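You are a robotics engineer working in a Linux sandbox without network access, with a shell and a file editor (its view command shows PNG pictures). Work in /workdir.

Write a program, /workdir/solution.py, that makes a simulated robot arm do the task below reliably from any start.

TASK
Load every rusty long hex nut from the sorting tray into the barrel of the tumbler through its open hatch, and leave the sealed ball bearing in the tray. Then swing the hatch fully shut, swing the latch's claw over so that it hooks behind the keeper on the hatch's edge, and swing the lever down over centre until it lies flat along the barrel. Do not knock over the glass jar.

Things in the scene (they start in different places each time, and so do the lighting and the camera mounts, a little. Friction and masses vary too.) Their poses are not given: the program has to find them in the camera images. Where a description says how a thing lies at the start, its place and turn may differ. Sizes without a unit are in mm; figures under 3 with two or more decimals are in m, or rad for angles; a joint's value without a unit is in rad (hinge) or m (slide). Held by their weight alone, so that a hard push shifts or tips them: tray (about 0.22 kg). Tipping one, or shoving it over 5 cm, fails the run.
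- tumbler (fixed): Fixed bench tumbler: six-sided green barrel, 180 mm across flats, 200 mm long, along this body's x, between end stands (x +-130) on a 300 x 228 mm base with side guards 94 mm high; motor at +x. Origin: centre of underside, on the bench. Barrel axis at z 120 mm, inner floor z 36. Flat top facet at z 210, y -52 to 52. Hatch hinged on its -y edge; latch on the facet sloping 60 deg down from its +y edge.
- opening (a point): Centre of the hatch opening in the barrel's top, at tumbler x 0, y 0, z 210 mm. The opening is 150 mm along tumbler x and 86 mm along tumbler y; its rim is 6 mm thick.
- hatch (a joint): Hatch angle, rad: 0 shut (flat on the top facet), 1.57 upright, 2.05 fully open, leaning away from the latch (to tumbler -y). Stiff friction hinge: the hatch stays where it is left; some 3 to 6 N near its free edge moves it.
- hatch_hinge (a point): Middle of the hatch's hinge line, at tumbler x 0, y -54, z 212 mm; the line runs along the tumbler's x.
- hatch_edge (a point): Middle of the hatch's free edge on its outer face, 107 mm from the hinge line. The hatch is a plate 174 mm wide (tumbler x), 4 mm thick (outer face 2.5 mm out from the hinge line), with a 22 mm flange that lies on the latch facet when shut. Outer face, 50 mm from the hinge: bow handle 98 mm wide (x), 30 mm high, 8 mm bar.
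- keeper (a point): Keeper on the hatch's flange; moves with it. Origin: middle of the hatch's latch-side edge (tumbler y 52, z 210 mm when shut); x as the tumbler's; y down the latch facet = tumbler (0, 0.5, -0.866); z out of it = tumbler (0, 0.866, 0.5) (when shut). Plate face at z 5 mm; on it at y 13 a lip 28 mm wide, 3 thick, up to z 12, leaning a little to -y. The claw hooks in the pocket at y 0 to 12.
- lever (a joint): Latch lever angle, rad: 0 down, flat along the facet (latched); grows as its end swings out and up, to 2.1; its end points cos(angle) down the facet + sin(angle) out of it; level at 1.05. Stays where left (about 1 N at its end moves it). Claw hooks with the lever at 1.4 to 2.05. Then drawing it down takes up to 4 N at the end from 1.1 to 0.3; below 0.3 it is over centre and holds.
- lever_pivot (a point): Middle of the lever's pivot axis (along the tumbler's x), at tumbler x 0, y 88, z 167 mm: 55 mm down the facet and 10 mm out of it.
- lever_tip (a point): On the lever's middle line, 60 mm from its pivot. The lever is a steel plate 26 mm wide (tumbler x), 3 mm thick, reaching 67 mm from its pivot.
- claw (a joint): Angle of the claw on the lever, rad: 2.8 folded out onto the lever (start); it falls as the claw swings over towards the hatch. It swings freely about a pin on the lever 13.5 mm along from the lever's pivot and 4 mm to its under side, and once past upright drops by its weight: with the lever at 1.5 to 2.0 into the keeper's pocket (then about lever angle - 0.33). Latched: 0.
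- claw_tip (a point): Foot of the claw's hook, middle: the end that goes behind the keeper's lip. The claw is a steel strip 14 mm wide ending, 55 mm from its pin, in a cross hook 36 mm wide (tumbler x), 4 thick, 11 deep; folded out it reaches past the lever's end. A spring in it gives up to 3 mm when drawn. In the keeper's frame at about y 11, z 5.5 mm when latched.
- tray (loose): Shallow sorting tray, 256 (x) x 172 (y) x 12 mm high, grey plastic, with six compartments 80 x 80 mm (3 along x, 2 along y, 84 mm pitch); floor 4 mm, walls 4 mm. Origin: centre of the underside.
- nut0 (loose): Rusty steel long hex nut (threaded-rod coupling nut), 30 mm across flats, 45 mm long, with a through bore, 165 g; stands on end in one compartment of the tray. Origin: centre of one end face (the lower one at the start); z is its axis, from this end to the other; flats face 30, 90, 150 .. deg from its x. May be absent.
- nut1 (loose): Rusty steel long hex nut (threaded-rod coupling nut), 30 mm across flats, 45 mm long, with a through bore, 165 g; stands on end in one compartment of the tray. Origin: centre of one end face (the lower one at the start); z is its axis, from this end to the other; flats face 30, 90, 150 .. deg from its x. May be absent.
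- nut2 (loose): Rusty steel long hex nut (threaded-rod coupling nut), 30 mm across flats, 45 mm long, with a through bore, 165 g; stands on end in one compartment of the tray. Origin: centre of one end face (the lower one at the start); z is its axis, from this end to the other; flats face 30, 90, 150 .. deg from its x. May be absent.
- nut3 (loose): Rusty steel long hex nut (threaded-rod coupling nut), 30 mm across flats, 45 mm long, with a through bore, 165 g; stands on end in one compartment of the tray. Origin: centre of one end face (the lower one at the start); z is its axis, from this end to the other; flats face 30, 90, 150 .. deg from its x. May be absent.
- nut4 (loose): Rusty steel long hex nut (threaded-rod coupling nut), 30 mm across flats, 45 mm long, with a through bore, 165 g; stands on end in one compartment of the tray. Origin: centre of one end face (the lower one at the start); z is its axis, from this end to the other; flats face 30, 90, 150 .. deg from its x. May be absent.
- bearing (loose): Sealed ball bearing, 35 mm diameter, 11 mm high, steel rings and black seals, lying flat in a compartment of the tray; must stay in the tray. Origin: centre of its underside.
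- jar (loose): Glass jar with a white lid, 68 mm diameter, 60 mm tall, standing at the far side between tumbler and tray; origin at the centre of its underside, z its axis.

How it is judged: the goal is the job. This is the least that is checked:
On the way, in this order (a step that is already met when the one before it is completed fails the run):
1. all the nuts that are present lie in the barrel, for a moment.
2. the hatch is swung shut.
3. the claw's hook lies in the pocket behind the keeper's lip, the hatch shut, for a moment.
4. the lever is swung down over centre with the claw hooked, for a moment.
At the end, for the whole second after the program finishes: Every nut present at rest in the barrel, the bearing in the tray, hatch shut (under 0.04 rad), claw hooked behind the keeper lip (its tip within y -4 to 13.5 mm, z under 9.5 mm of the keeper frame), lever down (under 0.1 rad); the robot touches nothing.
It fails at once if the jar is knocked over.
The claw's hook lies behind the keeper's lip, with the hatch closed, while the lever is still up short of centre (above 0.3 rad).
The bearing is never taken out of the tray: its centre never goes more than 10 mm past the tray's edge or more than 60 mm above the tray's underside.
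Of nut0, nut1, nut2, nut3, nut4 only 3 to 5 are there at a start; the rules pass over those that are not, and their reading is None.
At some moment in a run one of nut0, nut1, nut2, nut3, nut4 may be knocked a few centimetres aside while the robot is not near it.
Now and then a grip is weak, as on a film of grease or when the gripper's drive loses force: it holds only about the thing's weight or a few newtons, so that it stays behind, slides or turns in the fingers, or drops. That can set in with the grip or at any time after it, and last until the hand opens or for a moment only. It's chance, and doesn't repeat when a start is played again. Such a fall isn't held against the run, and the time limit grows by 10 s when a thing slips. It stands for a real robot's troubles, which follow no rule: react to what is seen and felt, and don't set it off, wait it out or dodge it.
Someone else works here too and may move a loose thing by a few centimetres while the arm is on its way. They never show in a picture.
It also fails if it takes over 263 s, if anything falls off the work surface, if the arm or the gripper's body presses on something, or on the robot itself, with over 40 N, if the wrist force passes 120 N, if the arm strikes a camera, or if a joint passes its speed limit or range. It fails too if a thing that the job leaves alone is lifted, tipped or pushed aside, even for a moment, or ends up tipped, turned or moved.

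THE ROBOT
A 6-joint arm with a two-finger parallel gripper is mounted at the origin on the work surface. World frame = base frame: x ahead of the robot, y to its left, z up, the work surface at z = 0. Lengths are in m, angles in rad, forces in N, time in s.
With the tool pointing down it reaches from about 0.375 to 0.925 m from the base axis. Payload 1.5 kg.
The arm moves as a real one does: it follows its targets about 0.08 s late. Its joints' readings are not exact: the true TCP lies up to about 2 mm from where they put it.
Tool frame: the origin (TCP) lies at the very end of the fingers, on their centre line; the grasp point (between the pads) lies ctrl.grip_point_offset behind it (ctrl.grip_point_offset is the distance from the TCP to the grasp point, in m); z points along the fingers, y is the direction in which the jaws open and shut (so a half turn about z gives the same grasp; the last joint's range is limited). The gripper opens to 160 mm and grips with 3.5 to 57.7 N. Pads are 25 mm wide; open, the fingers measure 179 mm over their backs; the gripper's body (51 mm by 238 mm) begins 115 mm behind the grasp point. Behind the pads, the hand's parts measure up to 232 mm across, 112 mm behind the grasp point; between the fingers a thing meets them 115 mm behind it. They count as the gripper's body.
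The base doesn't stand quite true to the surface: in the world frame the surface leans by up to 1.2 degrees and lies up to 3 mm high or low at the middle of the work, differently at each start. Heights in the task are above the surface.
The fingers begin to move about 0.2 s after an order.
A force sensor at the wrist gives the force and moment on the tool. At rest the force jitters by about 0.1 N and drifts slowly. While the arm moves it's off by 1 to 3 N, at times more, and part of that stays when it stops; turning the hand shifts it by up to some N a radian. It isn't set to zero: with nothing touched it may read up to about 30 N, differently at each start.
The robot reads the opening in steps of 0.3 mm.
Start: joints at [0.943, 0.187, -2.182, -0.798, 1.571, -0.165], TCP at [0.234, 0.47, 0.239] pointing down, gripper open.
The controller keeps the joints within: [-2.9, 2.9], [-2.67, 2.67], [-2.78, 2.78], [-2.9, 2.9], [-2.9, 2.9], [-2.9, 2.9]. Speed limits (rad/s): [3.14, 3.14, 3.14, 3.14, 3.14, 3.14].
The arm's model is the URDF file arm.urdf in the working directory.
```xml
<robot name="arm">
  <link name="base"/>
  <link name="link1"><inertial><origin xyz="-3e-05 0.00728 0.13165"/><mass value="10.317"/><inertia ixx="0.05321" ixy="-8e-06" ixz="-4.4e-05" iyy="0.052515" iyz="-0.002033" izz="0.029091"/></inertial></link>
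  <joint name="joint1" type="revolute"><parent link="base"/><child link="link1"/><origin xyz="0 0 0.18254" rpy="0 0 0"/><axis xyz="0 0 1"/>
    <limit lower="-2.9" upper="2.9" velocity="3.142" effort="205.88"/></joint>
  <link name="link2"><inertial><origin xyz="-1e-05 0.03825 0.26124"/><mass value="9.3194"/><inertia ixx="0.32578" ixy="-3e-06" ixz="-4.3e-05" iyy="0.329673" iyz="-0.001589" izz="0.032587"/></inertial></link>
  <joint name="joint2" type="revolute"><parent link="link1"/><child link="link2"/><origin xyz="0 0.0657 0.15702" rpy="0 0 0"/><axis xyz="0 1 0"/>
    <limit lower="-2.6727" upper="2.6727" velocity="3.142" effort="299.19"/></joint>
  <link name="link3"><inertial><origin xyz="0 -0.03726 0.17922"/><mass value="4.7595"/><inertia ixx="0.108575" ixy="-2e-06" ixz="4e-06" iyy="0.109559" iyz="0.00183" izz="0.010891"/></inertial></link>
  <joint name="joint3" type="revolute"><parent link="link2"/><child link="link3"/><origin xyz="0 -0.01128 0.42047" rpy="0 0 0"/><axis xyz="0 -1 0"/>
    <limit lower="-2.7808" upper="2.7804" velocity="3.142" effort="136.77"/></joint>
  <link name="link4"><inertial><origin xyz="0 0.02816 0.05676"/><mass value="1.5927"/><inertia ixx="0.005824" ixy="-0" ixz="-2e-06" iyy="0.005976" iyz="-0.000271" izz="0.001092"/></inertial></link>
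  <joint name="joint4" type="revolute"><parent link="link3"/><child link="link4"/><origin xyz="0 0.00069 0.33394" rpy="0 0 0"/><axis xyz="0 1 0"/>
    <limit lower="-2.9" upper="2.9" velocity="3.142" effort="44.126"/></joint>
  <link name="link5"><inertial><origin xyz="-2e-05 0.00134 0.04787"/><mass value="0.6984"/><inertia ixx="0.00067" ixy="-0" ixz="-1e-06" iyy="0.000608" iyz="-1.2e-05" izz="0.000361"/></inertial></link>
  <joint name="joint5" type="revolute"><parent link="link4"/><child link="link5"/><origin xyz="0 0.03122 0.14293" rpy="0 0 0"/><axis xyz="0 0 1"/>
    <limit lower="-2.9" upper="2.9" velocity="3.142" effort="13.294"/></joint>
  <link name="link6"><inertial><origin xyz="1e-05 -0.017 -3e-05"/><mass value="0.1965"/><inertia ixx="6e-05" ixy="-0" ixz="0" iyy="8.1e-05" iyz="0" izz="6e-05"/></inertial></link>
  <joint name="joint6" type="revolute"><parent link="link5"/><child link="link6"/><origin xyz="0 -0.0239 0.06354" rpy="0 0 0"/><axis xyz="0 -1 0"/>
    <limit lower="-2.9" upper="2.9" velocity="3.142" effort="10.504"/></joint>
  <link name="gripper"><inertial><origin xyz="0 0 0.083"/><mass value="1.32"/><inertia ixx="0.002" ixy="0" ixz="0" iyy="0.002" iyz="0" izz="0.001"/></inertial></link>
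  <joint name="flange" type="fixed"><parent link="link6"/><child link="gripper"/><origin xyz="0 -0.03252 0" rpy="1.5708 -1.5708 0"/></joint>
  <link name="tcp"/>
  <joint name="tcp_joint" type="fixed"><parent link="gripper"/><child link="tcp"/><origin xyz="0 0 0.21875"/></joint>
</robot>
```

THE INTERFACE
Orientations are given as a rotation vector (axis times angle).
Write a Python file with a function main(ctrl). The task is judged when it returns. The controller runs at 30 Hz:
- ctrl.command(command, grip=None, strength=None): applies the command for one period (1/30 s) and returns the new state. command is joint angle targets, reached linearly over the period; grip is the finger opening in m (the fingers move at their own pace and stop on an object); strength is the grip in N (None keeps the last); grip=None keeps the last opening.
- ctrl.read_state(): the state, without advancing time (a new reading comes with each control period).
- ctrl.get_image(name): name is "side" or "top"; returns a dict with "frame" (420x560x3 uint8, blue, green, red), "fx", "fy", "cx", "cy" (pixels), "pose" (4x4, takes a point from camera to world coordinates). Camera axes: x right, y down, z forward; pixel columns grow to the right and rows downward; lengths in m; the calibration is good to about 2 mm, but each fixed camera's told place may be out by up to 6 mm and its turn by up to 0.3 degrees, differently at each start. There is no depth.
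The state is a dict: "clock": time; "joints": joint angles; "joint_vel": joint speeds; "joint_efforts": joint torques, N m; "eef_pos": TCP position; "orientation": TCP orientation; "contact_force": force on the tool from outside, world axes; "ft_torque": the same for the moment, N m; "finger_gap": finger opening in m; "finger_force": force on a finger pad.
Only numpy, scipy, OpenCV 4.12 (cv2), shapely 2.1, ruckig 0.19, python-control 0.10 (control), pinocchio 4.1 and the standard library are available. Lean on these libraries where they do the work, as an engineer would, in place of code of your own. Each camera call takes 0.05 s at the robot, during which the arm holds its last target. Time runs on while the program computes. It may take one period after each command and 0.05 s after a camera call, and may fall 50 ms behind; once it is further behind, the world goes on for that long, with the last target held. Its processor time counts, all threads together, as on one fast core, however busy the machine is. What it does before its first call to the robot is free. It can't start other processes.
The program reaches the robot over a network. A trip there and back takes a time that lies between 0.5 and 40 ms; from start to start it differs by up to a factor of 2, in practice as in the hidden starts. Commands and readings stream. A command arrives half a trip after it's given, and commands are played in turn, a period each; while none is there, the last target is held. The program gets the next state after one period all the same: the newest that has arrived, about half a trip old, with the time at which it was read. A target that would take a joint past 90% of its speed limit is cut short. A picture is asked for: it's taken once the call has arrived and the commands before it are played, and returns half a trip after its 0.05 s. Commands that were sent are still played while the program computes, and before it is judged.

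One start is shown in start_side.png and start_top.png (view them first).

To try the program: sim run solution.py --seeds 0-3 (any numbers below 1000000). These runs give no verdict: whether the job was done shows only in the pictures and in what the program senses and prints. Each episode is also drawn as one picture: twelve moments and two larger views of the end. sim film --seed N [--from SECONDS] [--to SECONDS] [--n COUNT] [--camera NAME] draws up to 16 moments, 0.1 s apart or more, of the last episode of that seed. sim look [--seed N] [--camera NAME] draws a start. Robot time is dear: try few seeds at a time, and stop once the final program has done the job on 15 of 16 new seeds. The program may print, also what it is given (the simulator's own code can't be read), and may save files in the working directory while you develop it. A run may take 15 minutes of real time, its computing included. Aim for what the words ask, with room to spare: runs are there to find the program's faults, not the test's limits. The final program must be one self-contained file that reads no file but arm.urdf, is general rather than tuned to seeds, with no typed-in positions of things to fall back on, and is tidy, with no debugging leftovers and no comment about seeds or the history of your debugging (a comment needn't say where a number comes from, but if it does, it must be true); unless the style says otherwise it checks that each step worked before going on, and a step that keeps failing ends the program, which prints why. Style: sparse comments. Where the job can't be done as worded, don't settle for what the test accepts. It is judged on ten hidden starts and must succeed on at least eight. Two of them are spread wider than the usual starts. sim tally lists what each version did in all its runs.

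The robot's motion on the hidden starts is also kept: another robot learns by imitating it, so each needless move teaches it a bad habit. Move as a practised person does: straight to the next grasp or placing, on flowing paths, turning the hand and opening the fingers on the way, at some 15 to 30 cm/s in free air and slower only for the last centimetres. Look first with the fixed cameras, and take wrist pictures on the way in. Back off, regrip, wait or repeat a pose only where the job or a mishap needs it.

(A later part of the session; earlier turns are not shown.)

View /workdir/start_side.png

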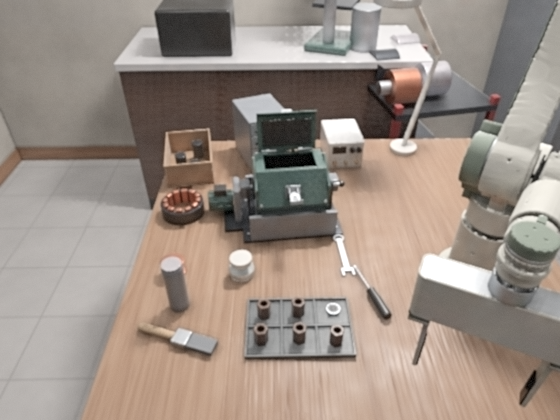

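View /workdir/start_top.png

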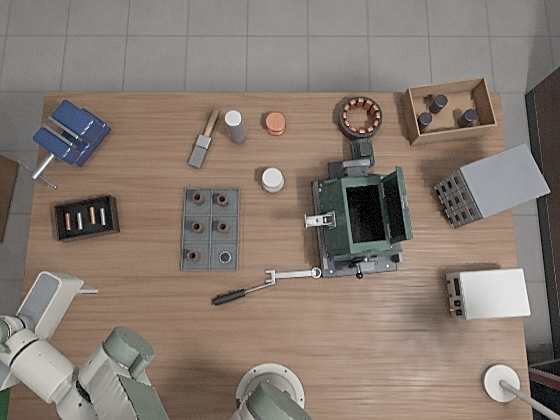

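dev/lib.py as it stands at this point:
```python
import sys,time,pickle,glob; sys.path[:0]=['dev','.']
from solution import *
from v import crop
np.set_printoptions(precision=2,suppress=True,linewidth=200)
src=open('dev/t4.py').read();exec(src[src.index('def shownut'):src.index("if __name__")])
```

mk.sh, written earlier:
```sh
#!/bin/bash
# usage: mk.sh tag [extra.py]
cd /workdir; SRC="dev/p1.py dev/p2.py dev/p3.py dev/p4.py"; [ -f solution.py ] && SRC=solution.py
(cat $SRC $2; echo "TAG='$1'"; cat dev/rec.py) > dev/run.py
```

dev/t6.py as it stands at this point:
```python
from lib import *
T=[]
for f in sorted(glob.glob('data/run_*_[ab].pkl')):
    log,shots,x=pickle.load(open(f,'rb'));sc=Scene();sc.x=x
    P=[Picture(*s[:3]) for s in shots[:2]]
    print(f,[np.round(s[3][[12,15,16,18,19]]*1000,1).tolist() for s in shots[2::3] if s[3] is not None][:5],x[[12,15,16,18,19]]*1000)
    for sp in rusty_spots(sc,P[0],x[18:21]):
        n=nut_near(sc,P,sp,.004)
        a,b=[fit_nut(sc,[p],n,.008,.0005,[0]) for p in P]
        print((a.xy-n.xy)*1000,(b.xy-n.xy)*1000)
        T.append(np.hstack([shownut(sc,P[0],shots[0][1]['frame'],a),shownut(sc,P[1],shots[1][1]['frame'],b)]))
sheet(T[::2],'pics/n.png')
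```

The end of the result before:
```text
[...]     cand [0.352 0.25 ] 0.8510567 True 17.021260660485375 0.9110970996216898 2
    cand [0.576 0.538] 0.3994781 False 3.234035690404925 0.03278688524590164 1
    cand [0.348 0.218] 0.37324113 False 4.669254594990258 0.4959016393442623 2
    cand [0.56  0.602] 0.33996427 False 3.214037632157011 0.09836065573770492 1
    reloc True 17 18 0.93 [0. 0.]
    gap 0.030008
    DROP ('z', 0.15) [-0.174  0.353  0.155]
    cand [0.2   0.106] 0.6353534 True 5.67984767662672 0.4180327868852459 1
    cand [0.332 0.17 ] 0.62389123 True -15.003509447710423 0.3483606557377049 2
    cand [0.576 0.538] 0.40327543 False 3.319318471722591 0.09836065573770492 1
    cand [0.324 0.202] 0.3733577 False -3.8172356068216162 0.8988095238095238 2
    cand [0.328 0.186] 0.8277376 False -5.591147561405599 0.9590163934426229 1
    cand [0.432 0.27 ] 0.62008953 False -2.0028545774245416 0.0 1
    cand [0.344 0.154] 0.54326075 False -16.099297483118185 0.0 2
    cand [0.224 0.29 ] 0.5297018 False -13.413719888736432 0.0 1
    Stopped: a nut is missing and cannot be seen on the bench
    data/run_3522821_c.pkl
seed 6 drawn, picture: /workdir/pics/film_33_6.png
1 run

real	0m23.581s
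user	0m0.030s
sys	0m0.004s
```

```bash
cd /workdir; grep -c '^$' solution.py; grep -n "^class \|^def " solution.py | awk -F'[:( ]' '{printf "%s:%s ",$1,$3}'; cat > dev/v4.py <<'E'
from lib import *
log,shots,x=pickle.load(open(sys.argv[1],'rb'));sc=Scene();sc.x=x
ks=[int(a) for a in sys.argv[2:]] or range(len(shots))
print([(i,s[0],round(s[2]['clock'],1)) for i,s in enumerate(shots)])
T=[]
for k in ks:
    s=shots[k];p=Picture(*s[:3]);u,v=sc.project(p,np.array([.47,.15,0]));im=crop(s[1]['frame'],u,v,240,200,2.5 if len(ks)>4 else 3.8);cv2.putText(im,str(k),(5,20),0,.7,(0,0,255),2);T.append(im)
sheet(T,'pics/n.png',3 if len(ks)>4 else 2)
E
python dev/v4.py data/run_3522821_c.pkl
```

View /workdir/pics/n.png

```text
144
29:Failure 33:unit 37:wrap 41:rot_z 45:apply 49:sample 53:box_outline 65:Picture 80:Scene 252:Nut 312:fit_nut 326:nut_near 333:peaks 344:rustiness 355:fallen_nut 384:rusty_spots 403:offset 407:on_lever 411:on_claw 415:folded 419:latch_outline 433:find_lever 462:claw_is_over 471:Arm 591:rounded 596:towards 601:turning 624:Job 1033:main [(0, 'top', 0.1), (1, 'side', 0.1), (2, 'top', 2.2), (3, 'side', 2.3), (4, 'top', 6.4), (5, 'side', 6.4), (6, 'side', 9.1), (7, 'top', 13.2), (8, 'side', 13.2), (9, 'top', 15.4), (10, 'side', 15.5)]
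```

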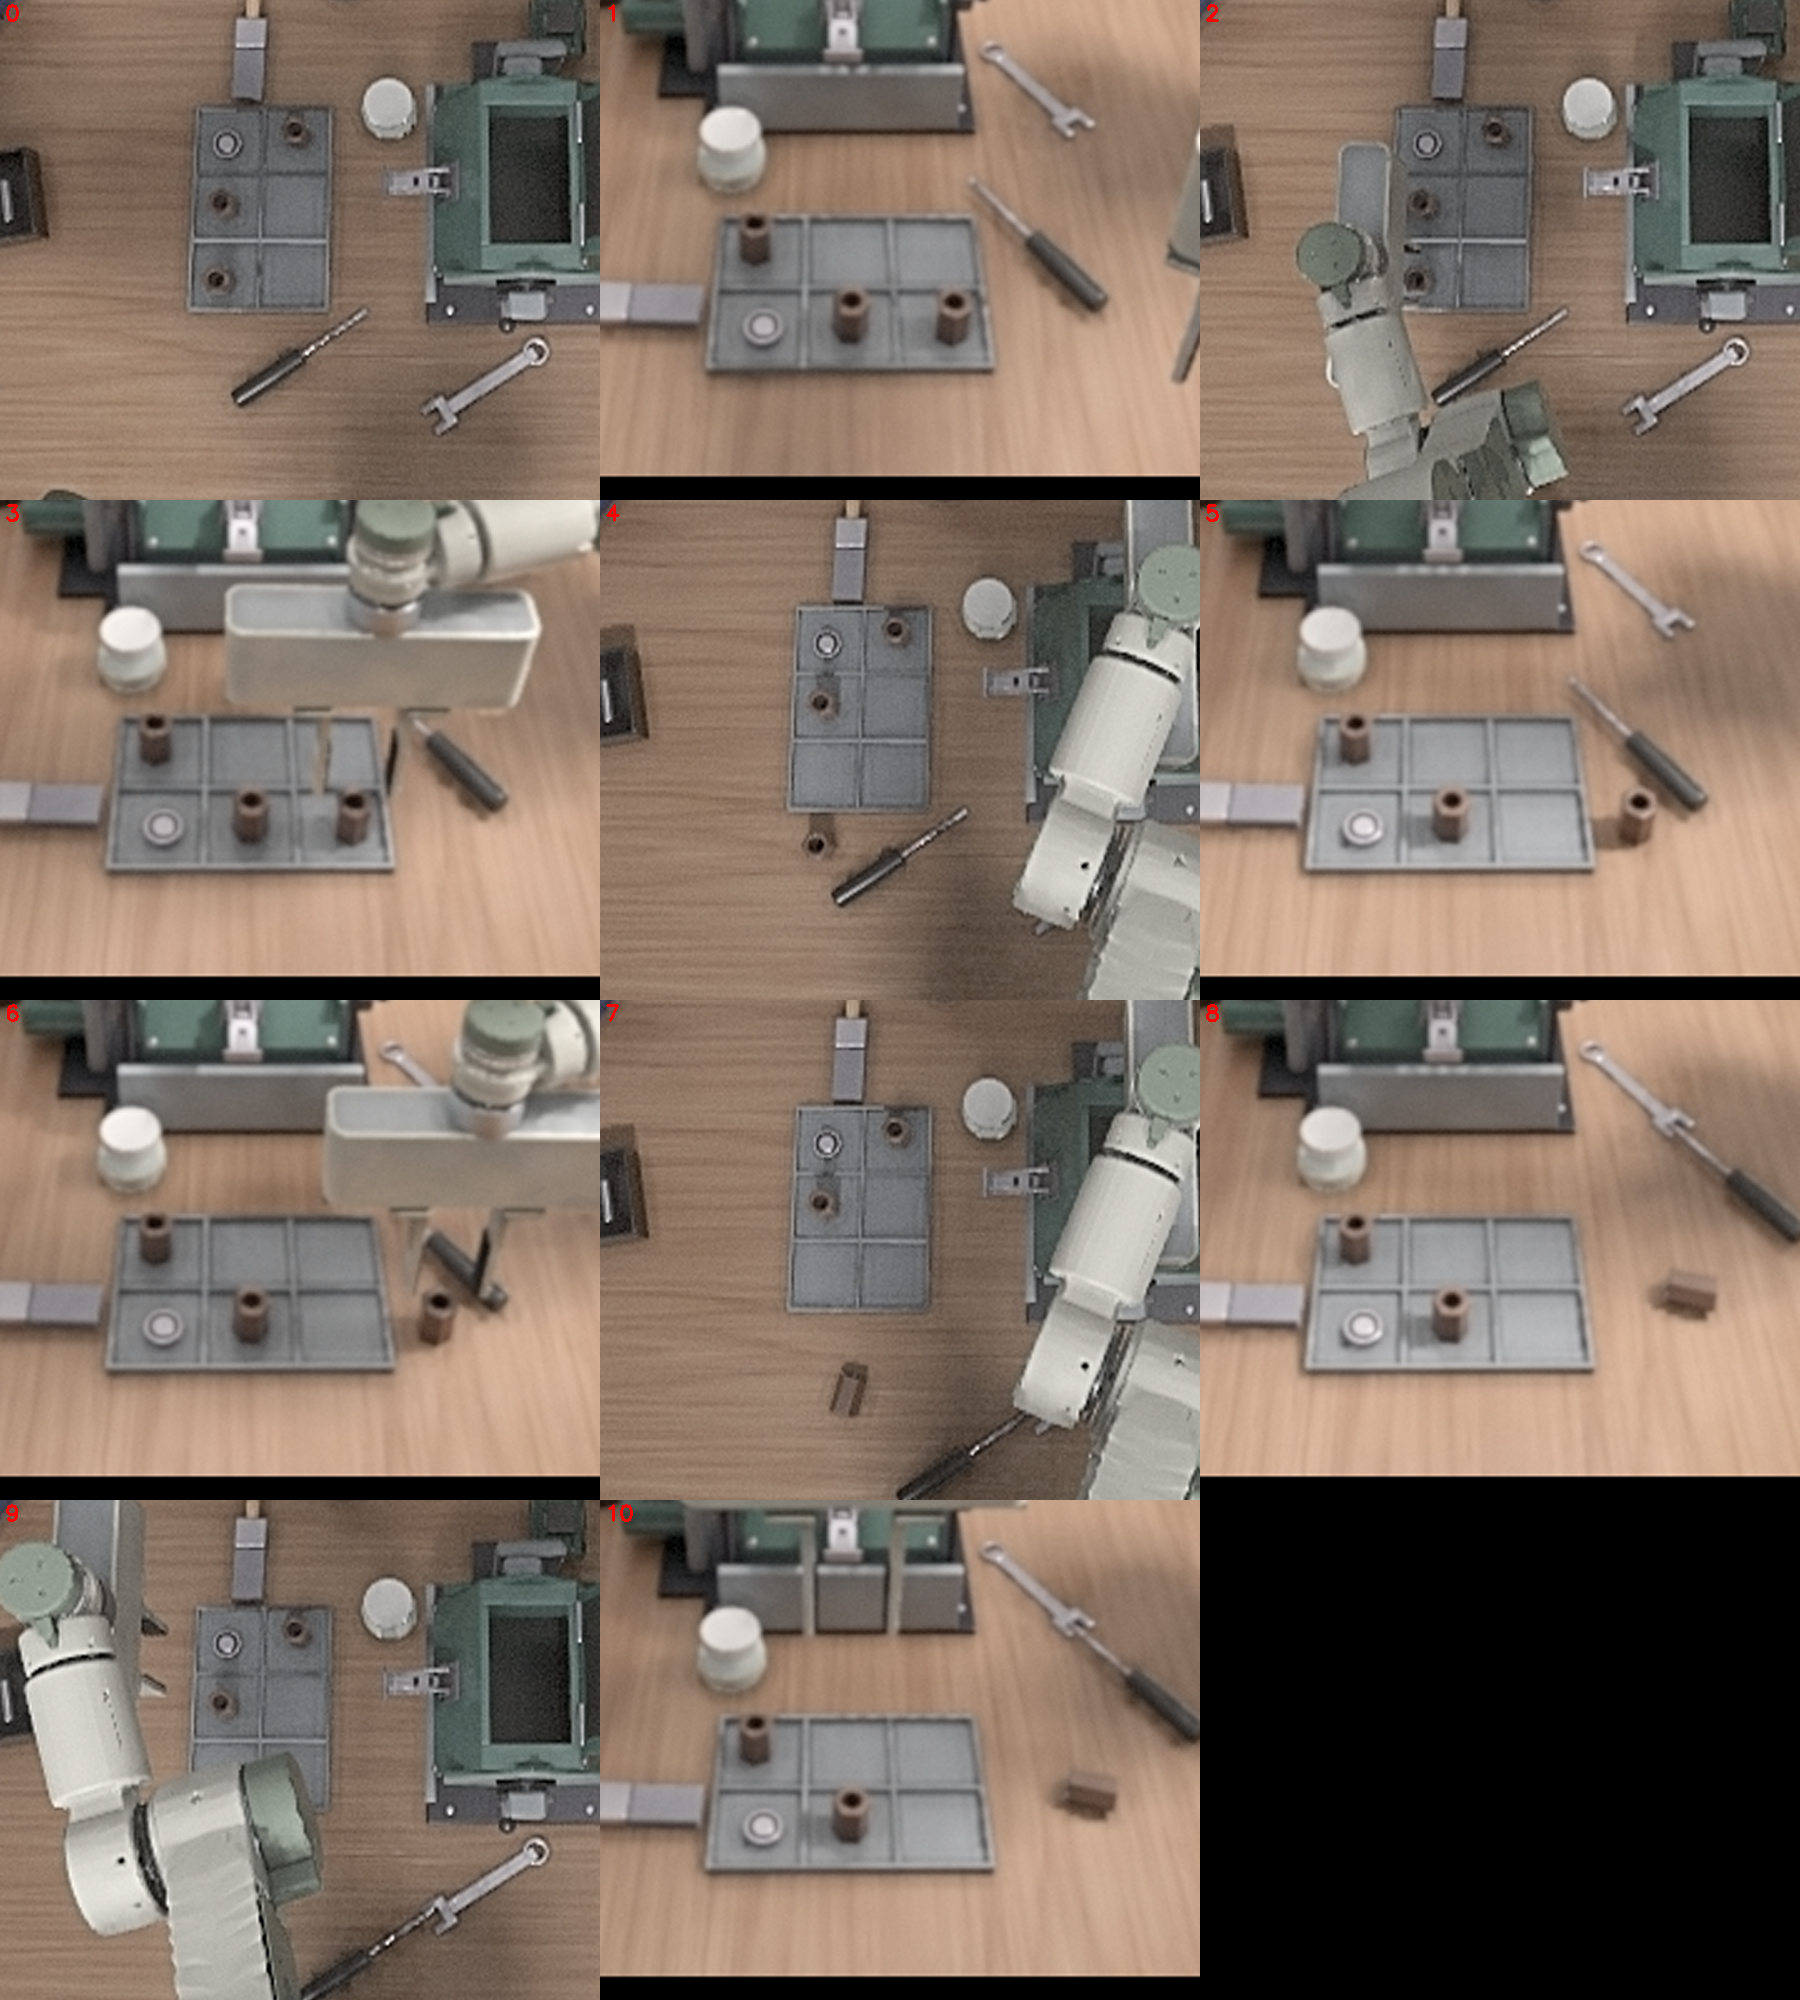

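```bash
cd /workdir; (cat dev/drop.py; cat <<'E'
DROPS=[('z',.07),('y',.21),('z',.13),('y',.12),('y',.16)]
def load(self):
    arm=self.arm;spots=self.spots_in_tray([]);T=self.scene.on_bench(*self.tray)
    spots.sort(key=lambda xy:-xy[1])
    for k,xy in enumerate(spots):
        now=self.spots_in_tray([]);xy=min(now,key=lambda p:np.linalg.norm(p-xy))
        nut=nut_near(self.scene,self.pics,xy,TRAY_FLOOR)
        if self.pick(nut,[p for p in now if p is not xy]): self.carry(RELEASE_SPOTS[0])
        arm.opening=.05;self.clear_view();self.calibrate(self.pics)
    self.nut0=np.r_[T.act(np.array([round(T.actInv(np.append(spots[-1],0))[0]/.084)*.084,-.042,0])),0,0,0]
Job.load_nuts=load
E
sed '/^_pick/,$d' dev/touch.py) > dev/x.py; dev/mk.sh d dev/x.py; time sim run dev/run.py --seeds 2,8,9 | grep -v "^    gap"; cat > dev/v5.py <<'E'
from lib import *
T=[]
for f in sorted(glob.glob('data/run_*_d.pkl')):
    log,shots,x=pickle.load(open(f,'rb'));sc=Scene();sc.x=x
    for s in shots[-2:]:
        p=Picture(*s[:3]);u,v=sc.project(p,np.array([.5,.1,0]));T.append(crop(s[1]['frame'],u,v,240,160,3.8))
sheet(T,'pics/n.png',2)
E
python dev/v5.py
```

View /workdir/pics/n.png

```text
seed 2: ran (38.54 s, 1.1 s of it while the program computed)
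  peaks (forces smoothed over 0.04 s; joint_speed as a share of its limit): {'wrist_N': 12.76, 'joint_speed': 0.42}
  printed:
    reloc True 28 11 0.71 [-9.  1.]
    DROP ('z', 0.07) [0.045 0.363 0.077]
    reloc True 29 11 0.94 [0. 3.]
    DROP ('y', 0.21) [-0.022  0.207  0.27 ]
    reloc True 28 11 0.93 [1. 3.]
    DROP ('z', 0.13) [-0.123  0.346  0.133]
    reloc True 27 8 0.92 [0. 2.]
    DROP ('y', 0.12) [0.017 0.113 0.282]
    reloc True 26 9 0.87 [0. 3.]
    DROP ('y', 0.16) [-0.021  0.154  0.274]
    floor 0.00455822398471219
    Stopped: dev
    data/run_3028171_d.pkl
seed 8: ran (41.67 s, 1.4 s of it while the program computed)
  peaks (forces smoothed over 0.04 s; joint_speed as a share of its limit): {'wrist_N': 57.63, 'joint_speed': 0.31}; upsets: ['nut3 knocked at 15.1 s']
  printed:
    reloc True 26 17 0.98 [-2.  4.]
    DROP ('z', 0.07) [-0.21   0.465  0.077]
    reloc True 25 16 0.88 [0. 2.]
    DROP ('y', 0.21) [-0.061  0.208  0.277]
    reloc True 27 16 0.99 [0. 2.]
    DROP ('z', 0.13) [-0.048  0.453  0.132]
    reloc True 21 5 0.67 [0. 3.]
      wide True 6 0.71 [-0.5  2. ]
    reloc True 6 10 0.9 [0. 1.]
    DROP ('y', 0.12) [-0.042  0.119  0.283]
    reloc False 16 3 1.0 [ 1. -2.]
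      wide False 4 1.0 [ 1.5 -1.5]
    reloc False 4 3 1.0 [0. 0.]
    DROP ('y', 0.16) [-0.027  0.155  0.28 ]
    floor 0.04639159105120511
    Stopped: dev
    data/run_3373738_d.pkl
seed 9: ran (43.02 s, 0.95 s of it while the program computed)
  peaks (forces smoothed over 0.04 s; joint_speed as a share of its limit): {'wrist_N': 8.25, 'joint_speed': 0.29}
  printed:
    reloc True 22 11 0.86 [-4.  1.]
    DROP ('z', 0.07) [0.127 0.493 0.077]
    reloc True 23 12 0.96 [0. 4.]
    DROP ('y', 0.21) [0.013 0.205 0.279]
    reloc True 26 13 0.85 [0. 4.]
    DROP ('z', 0.13) [-0.048  0.486  0.132]
    reloc True 22 9 1.0 [0. 3.]
    DROP ('y', 0.12) [0.008 0.111 0.284]
    reloc True 23 9 0.98 [0. 3.]
    DROP ('y', 0.16) [-0.016  0.154  0.281]
    floor 0.002133568775511365
    Stopped: dev
    data/run_3245810_d.pkl
seed 2 drawn, picture: /workdir/pics/film_36_2.png
seed 8 drawn, picture: /workdir/pics/film_36_8.png
seed 9 drawn, picture: /workdir/pics/film_36_9.png
3 run

real	1m0.312s
user	0m0.037s
sys	0m0.008s
```

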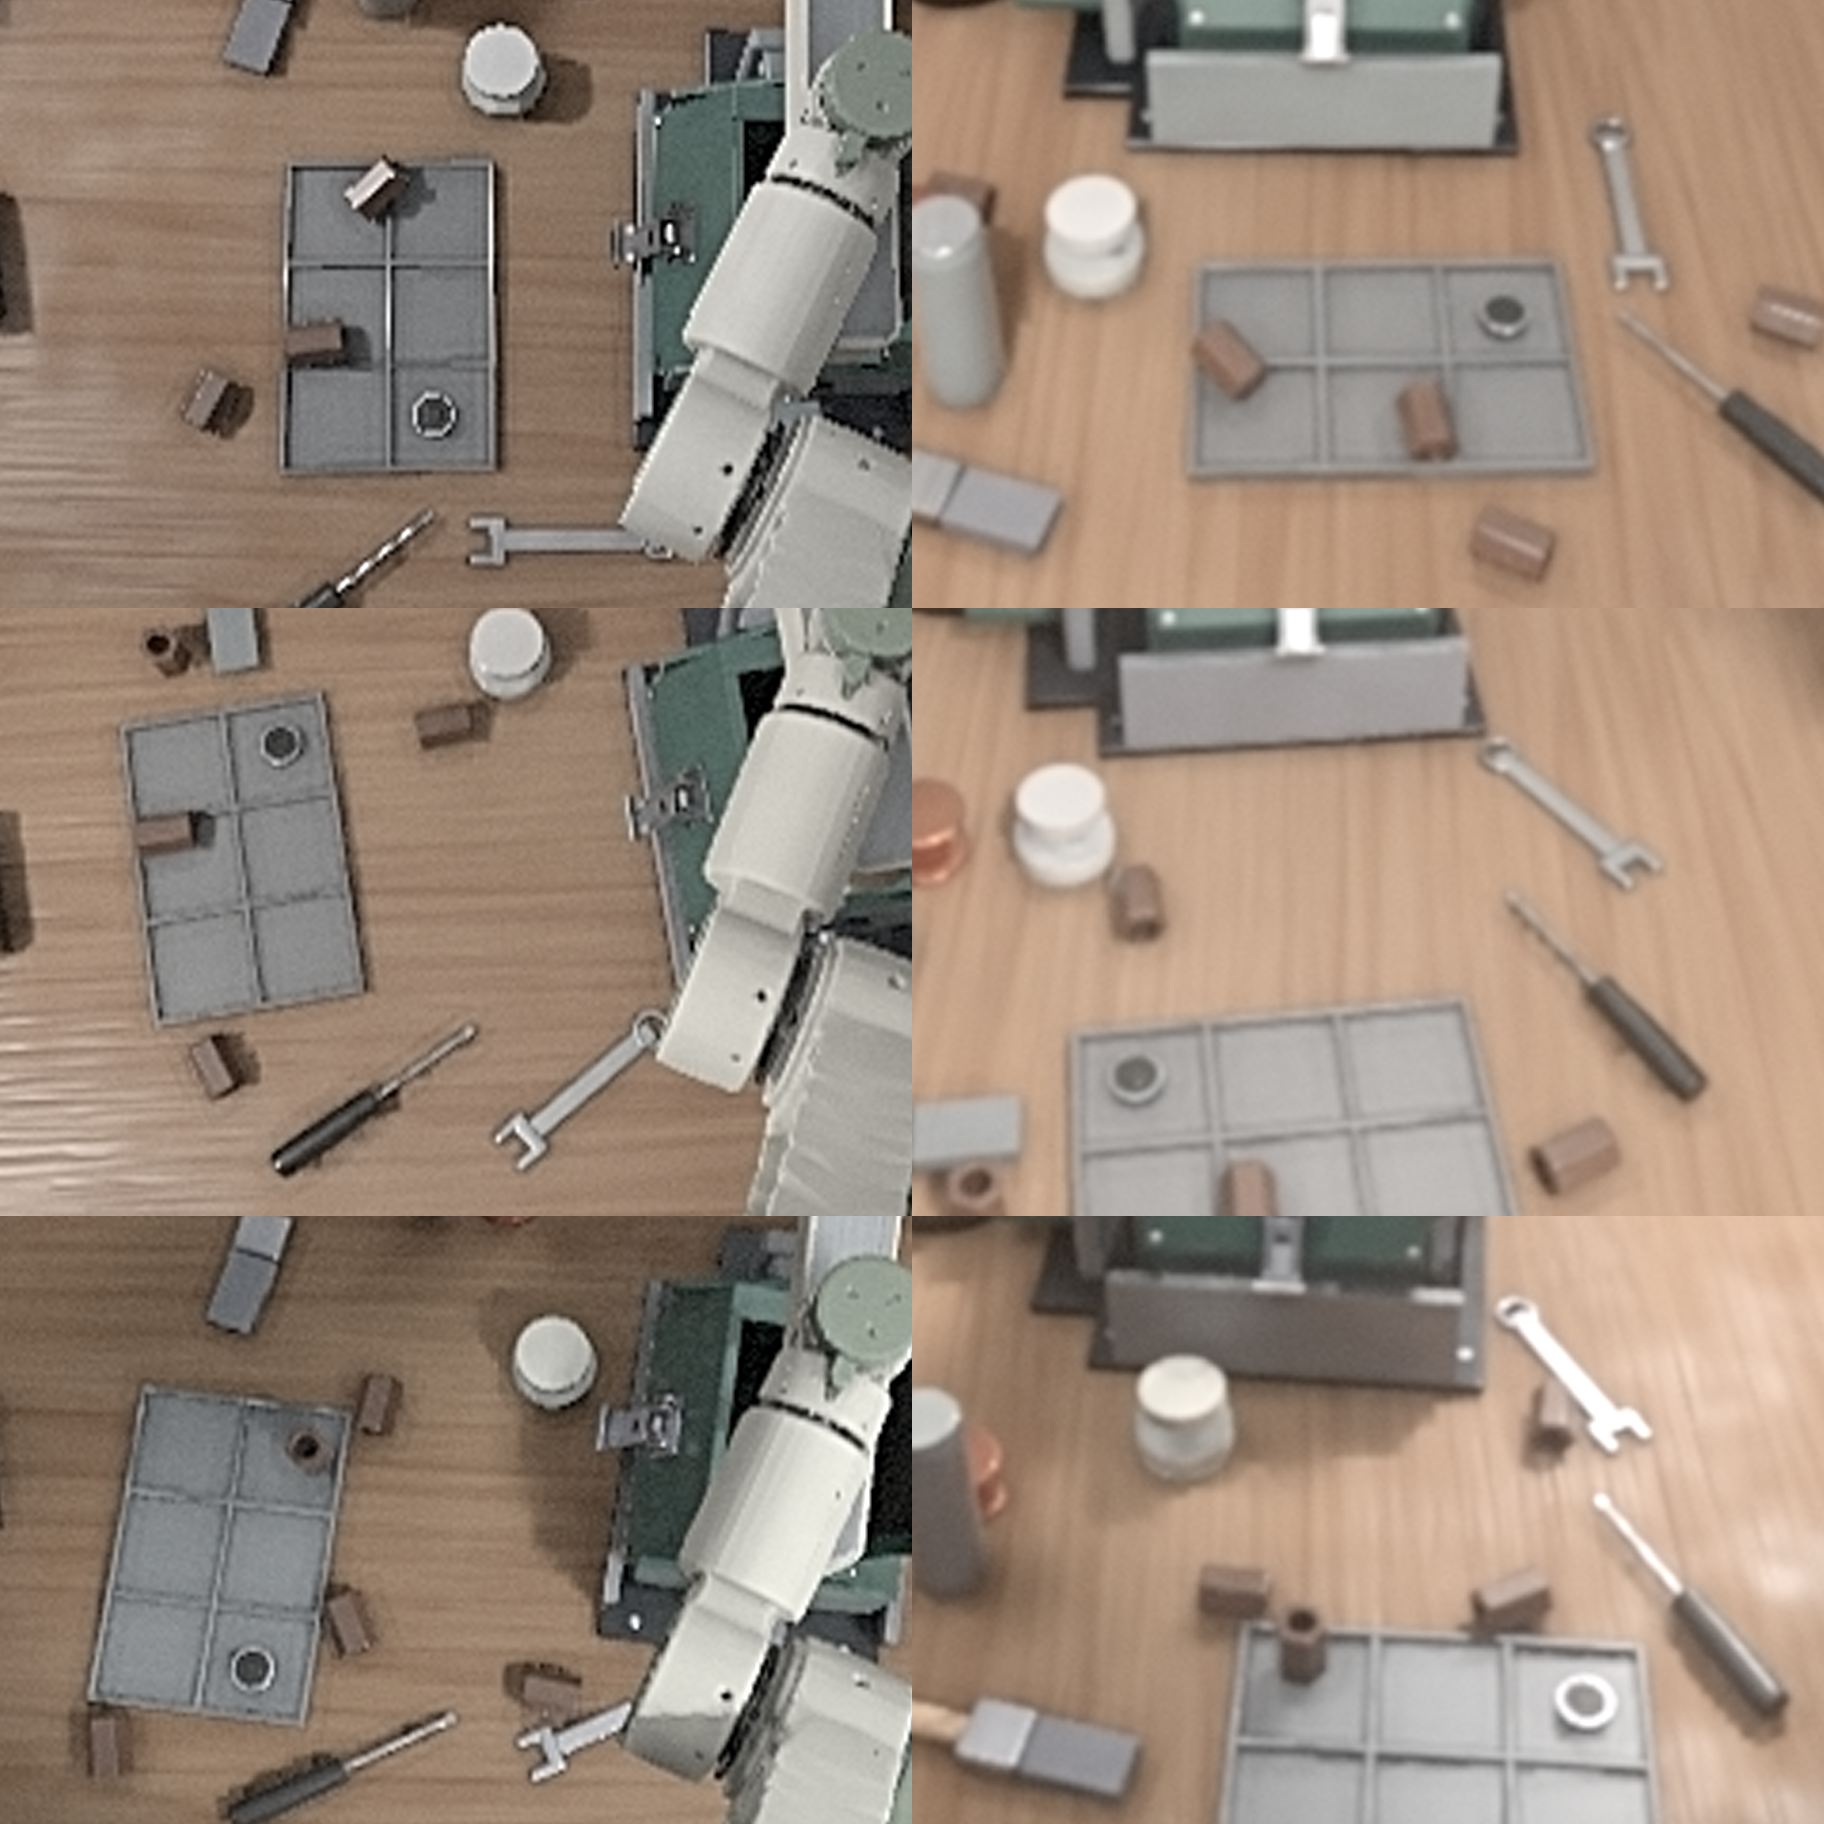

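```bash
cd /workdir; cat > dev/v6.py <<'E'
from lib import *
T=[]
for f in sorted(glob.glob('data/run_*_d.pkl'))+['data/run_3522821_c.pkl']:
    log,shots,x=pickle.load(open(f,'rb'));sc=Scene();sc.x=x
    for s in (shots[-2:] if '_d' in f else shots[7:9]):
        p=Picture(*s[:3]);u,v=sc.project(p,np.array([.5,.15,0]))
        I=np.log(cv2.GaussianBlur(s[1]['frame'].astype(np.float32),None,.8)+10)
        a=I[...,2]-I[...,1];b=I[...,1]-I[...,0];k=np.median((a/(b+1e-3))[a+b>.25]);h=a-k*b
        print(k,np.median(a[a+b>.25]),np.median(b[a+b>.25]))
        T+=[crop(s[1]['frame'],u,v,200,170,2.3),crop(cv2.cvtColor(np.uint8(np.clip(100+h*900,0,255)),cv2.COLOR_GRAY2BGR),u,v,200,170,2.3)]
sheet(T,'pics/n.png',4)
E
python dev/v6.py
```

View /workdir/pics/n.png

```text
1.1058936 0.17969441 0.16168785
1.0883 0.19783235 0.17934942
1.0890346 0.16909802 0.15559864
1.0680811 0.1768806 0.16360927
0.95541525 0.17245722 0.17841244
1.095686 0.17471552 0.15397406
1.1384969 0.17310953 0.15243101
1.1694736 0.18428278 0.15592337
```

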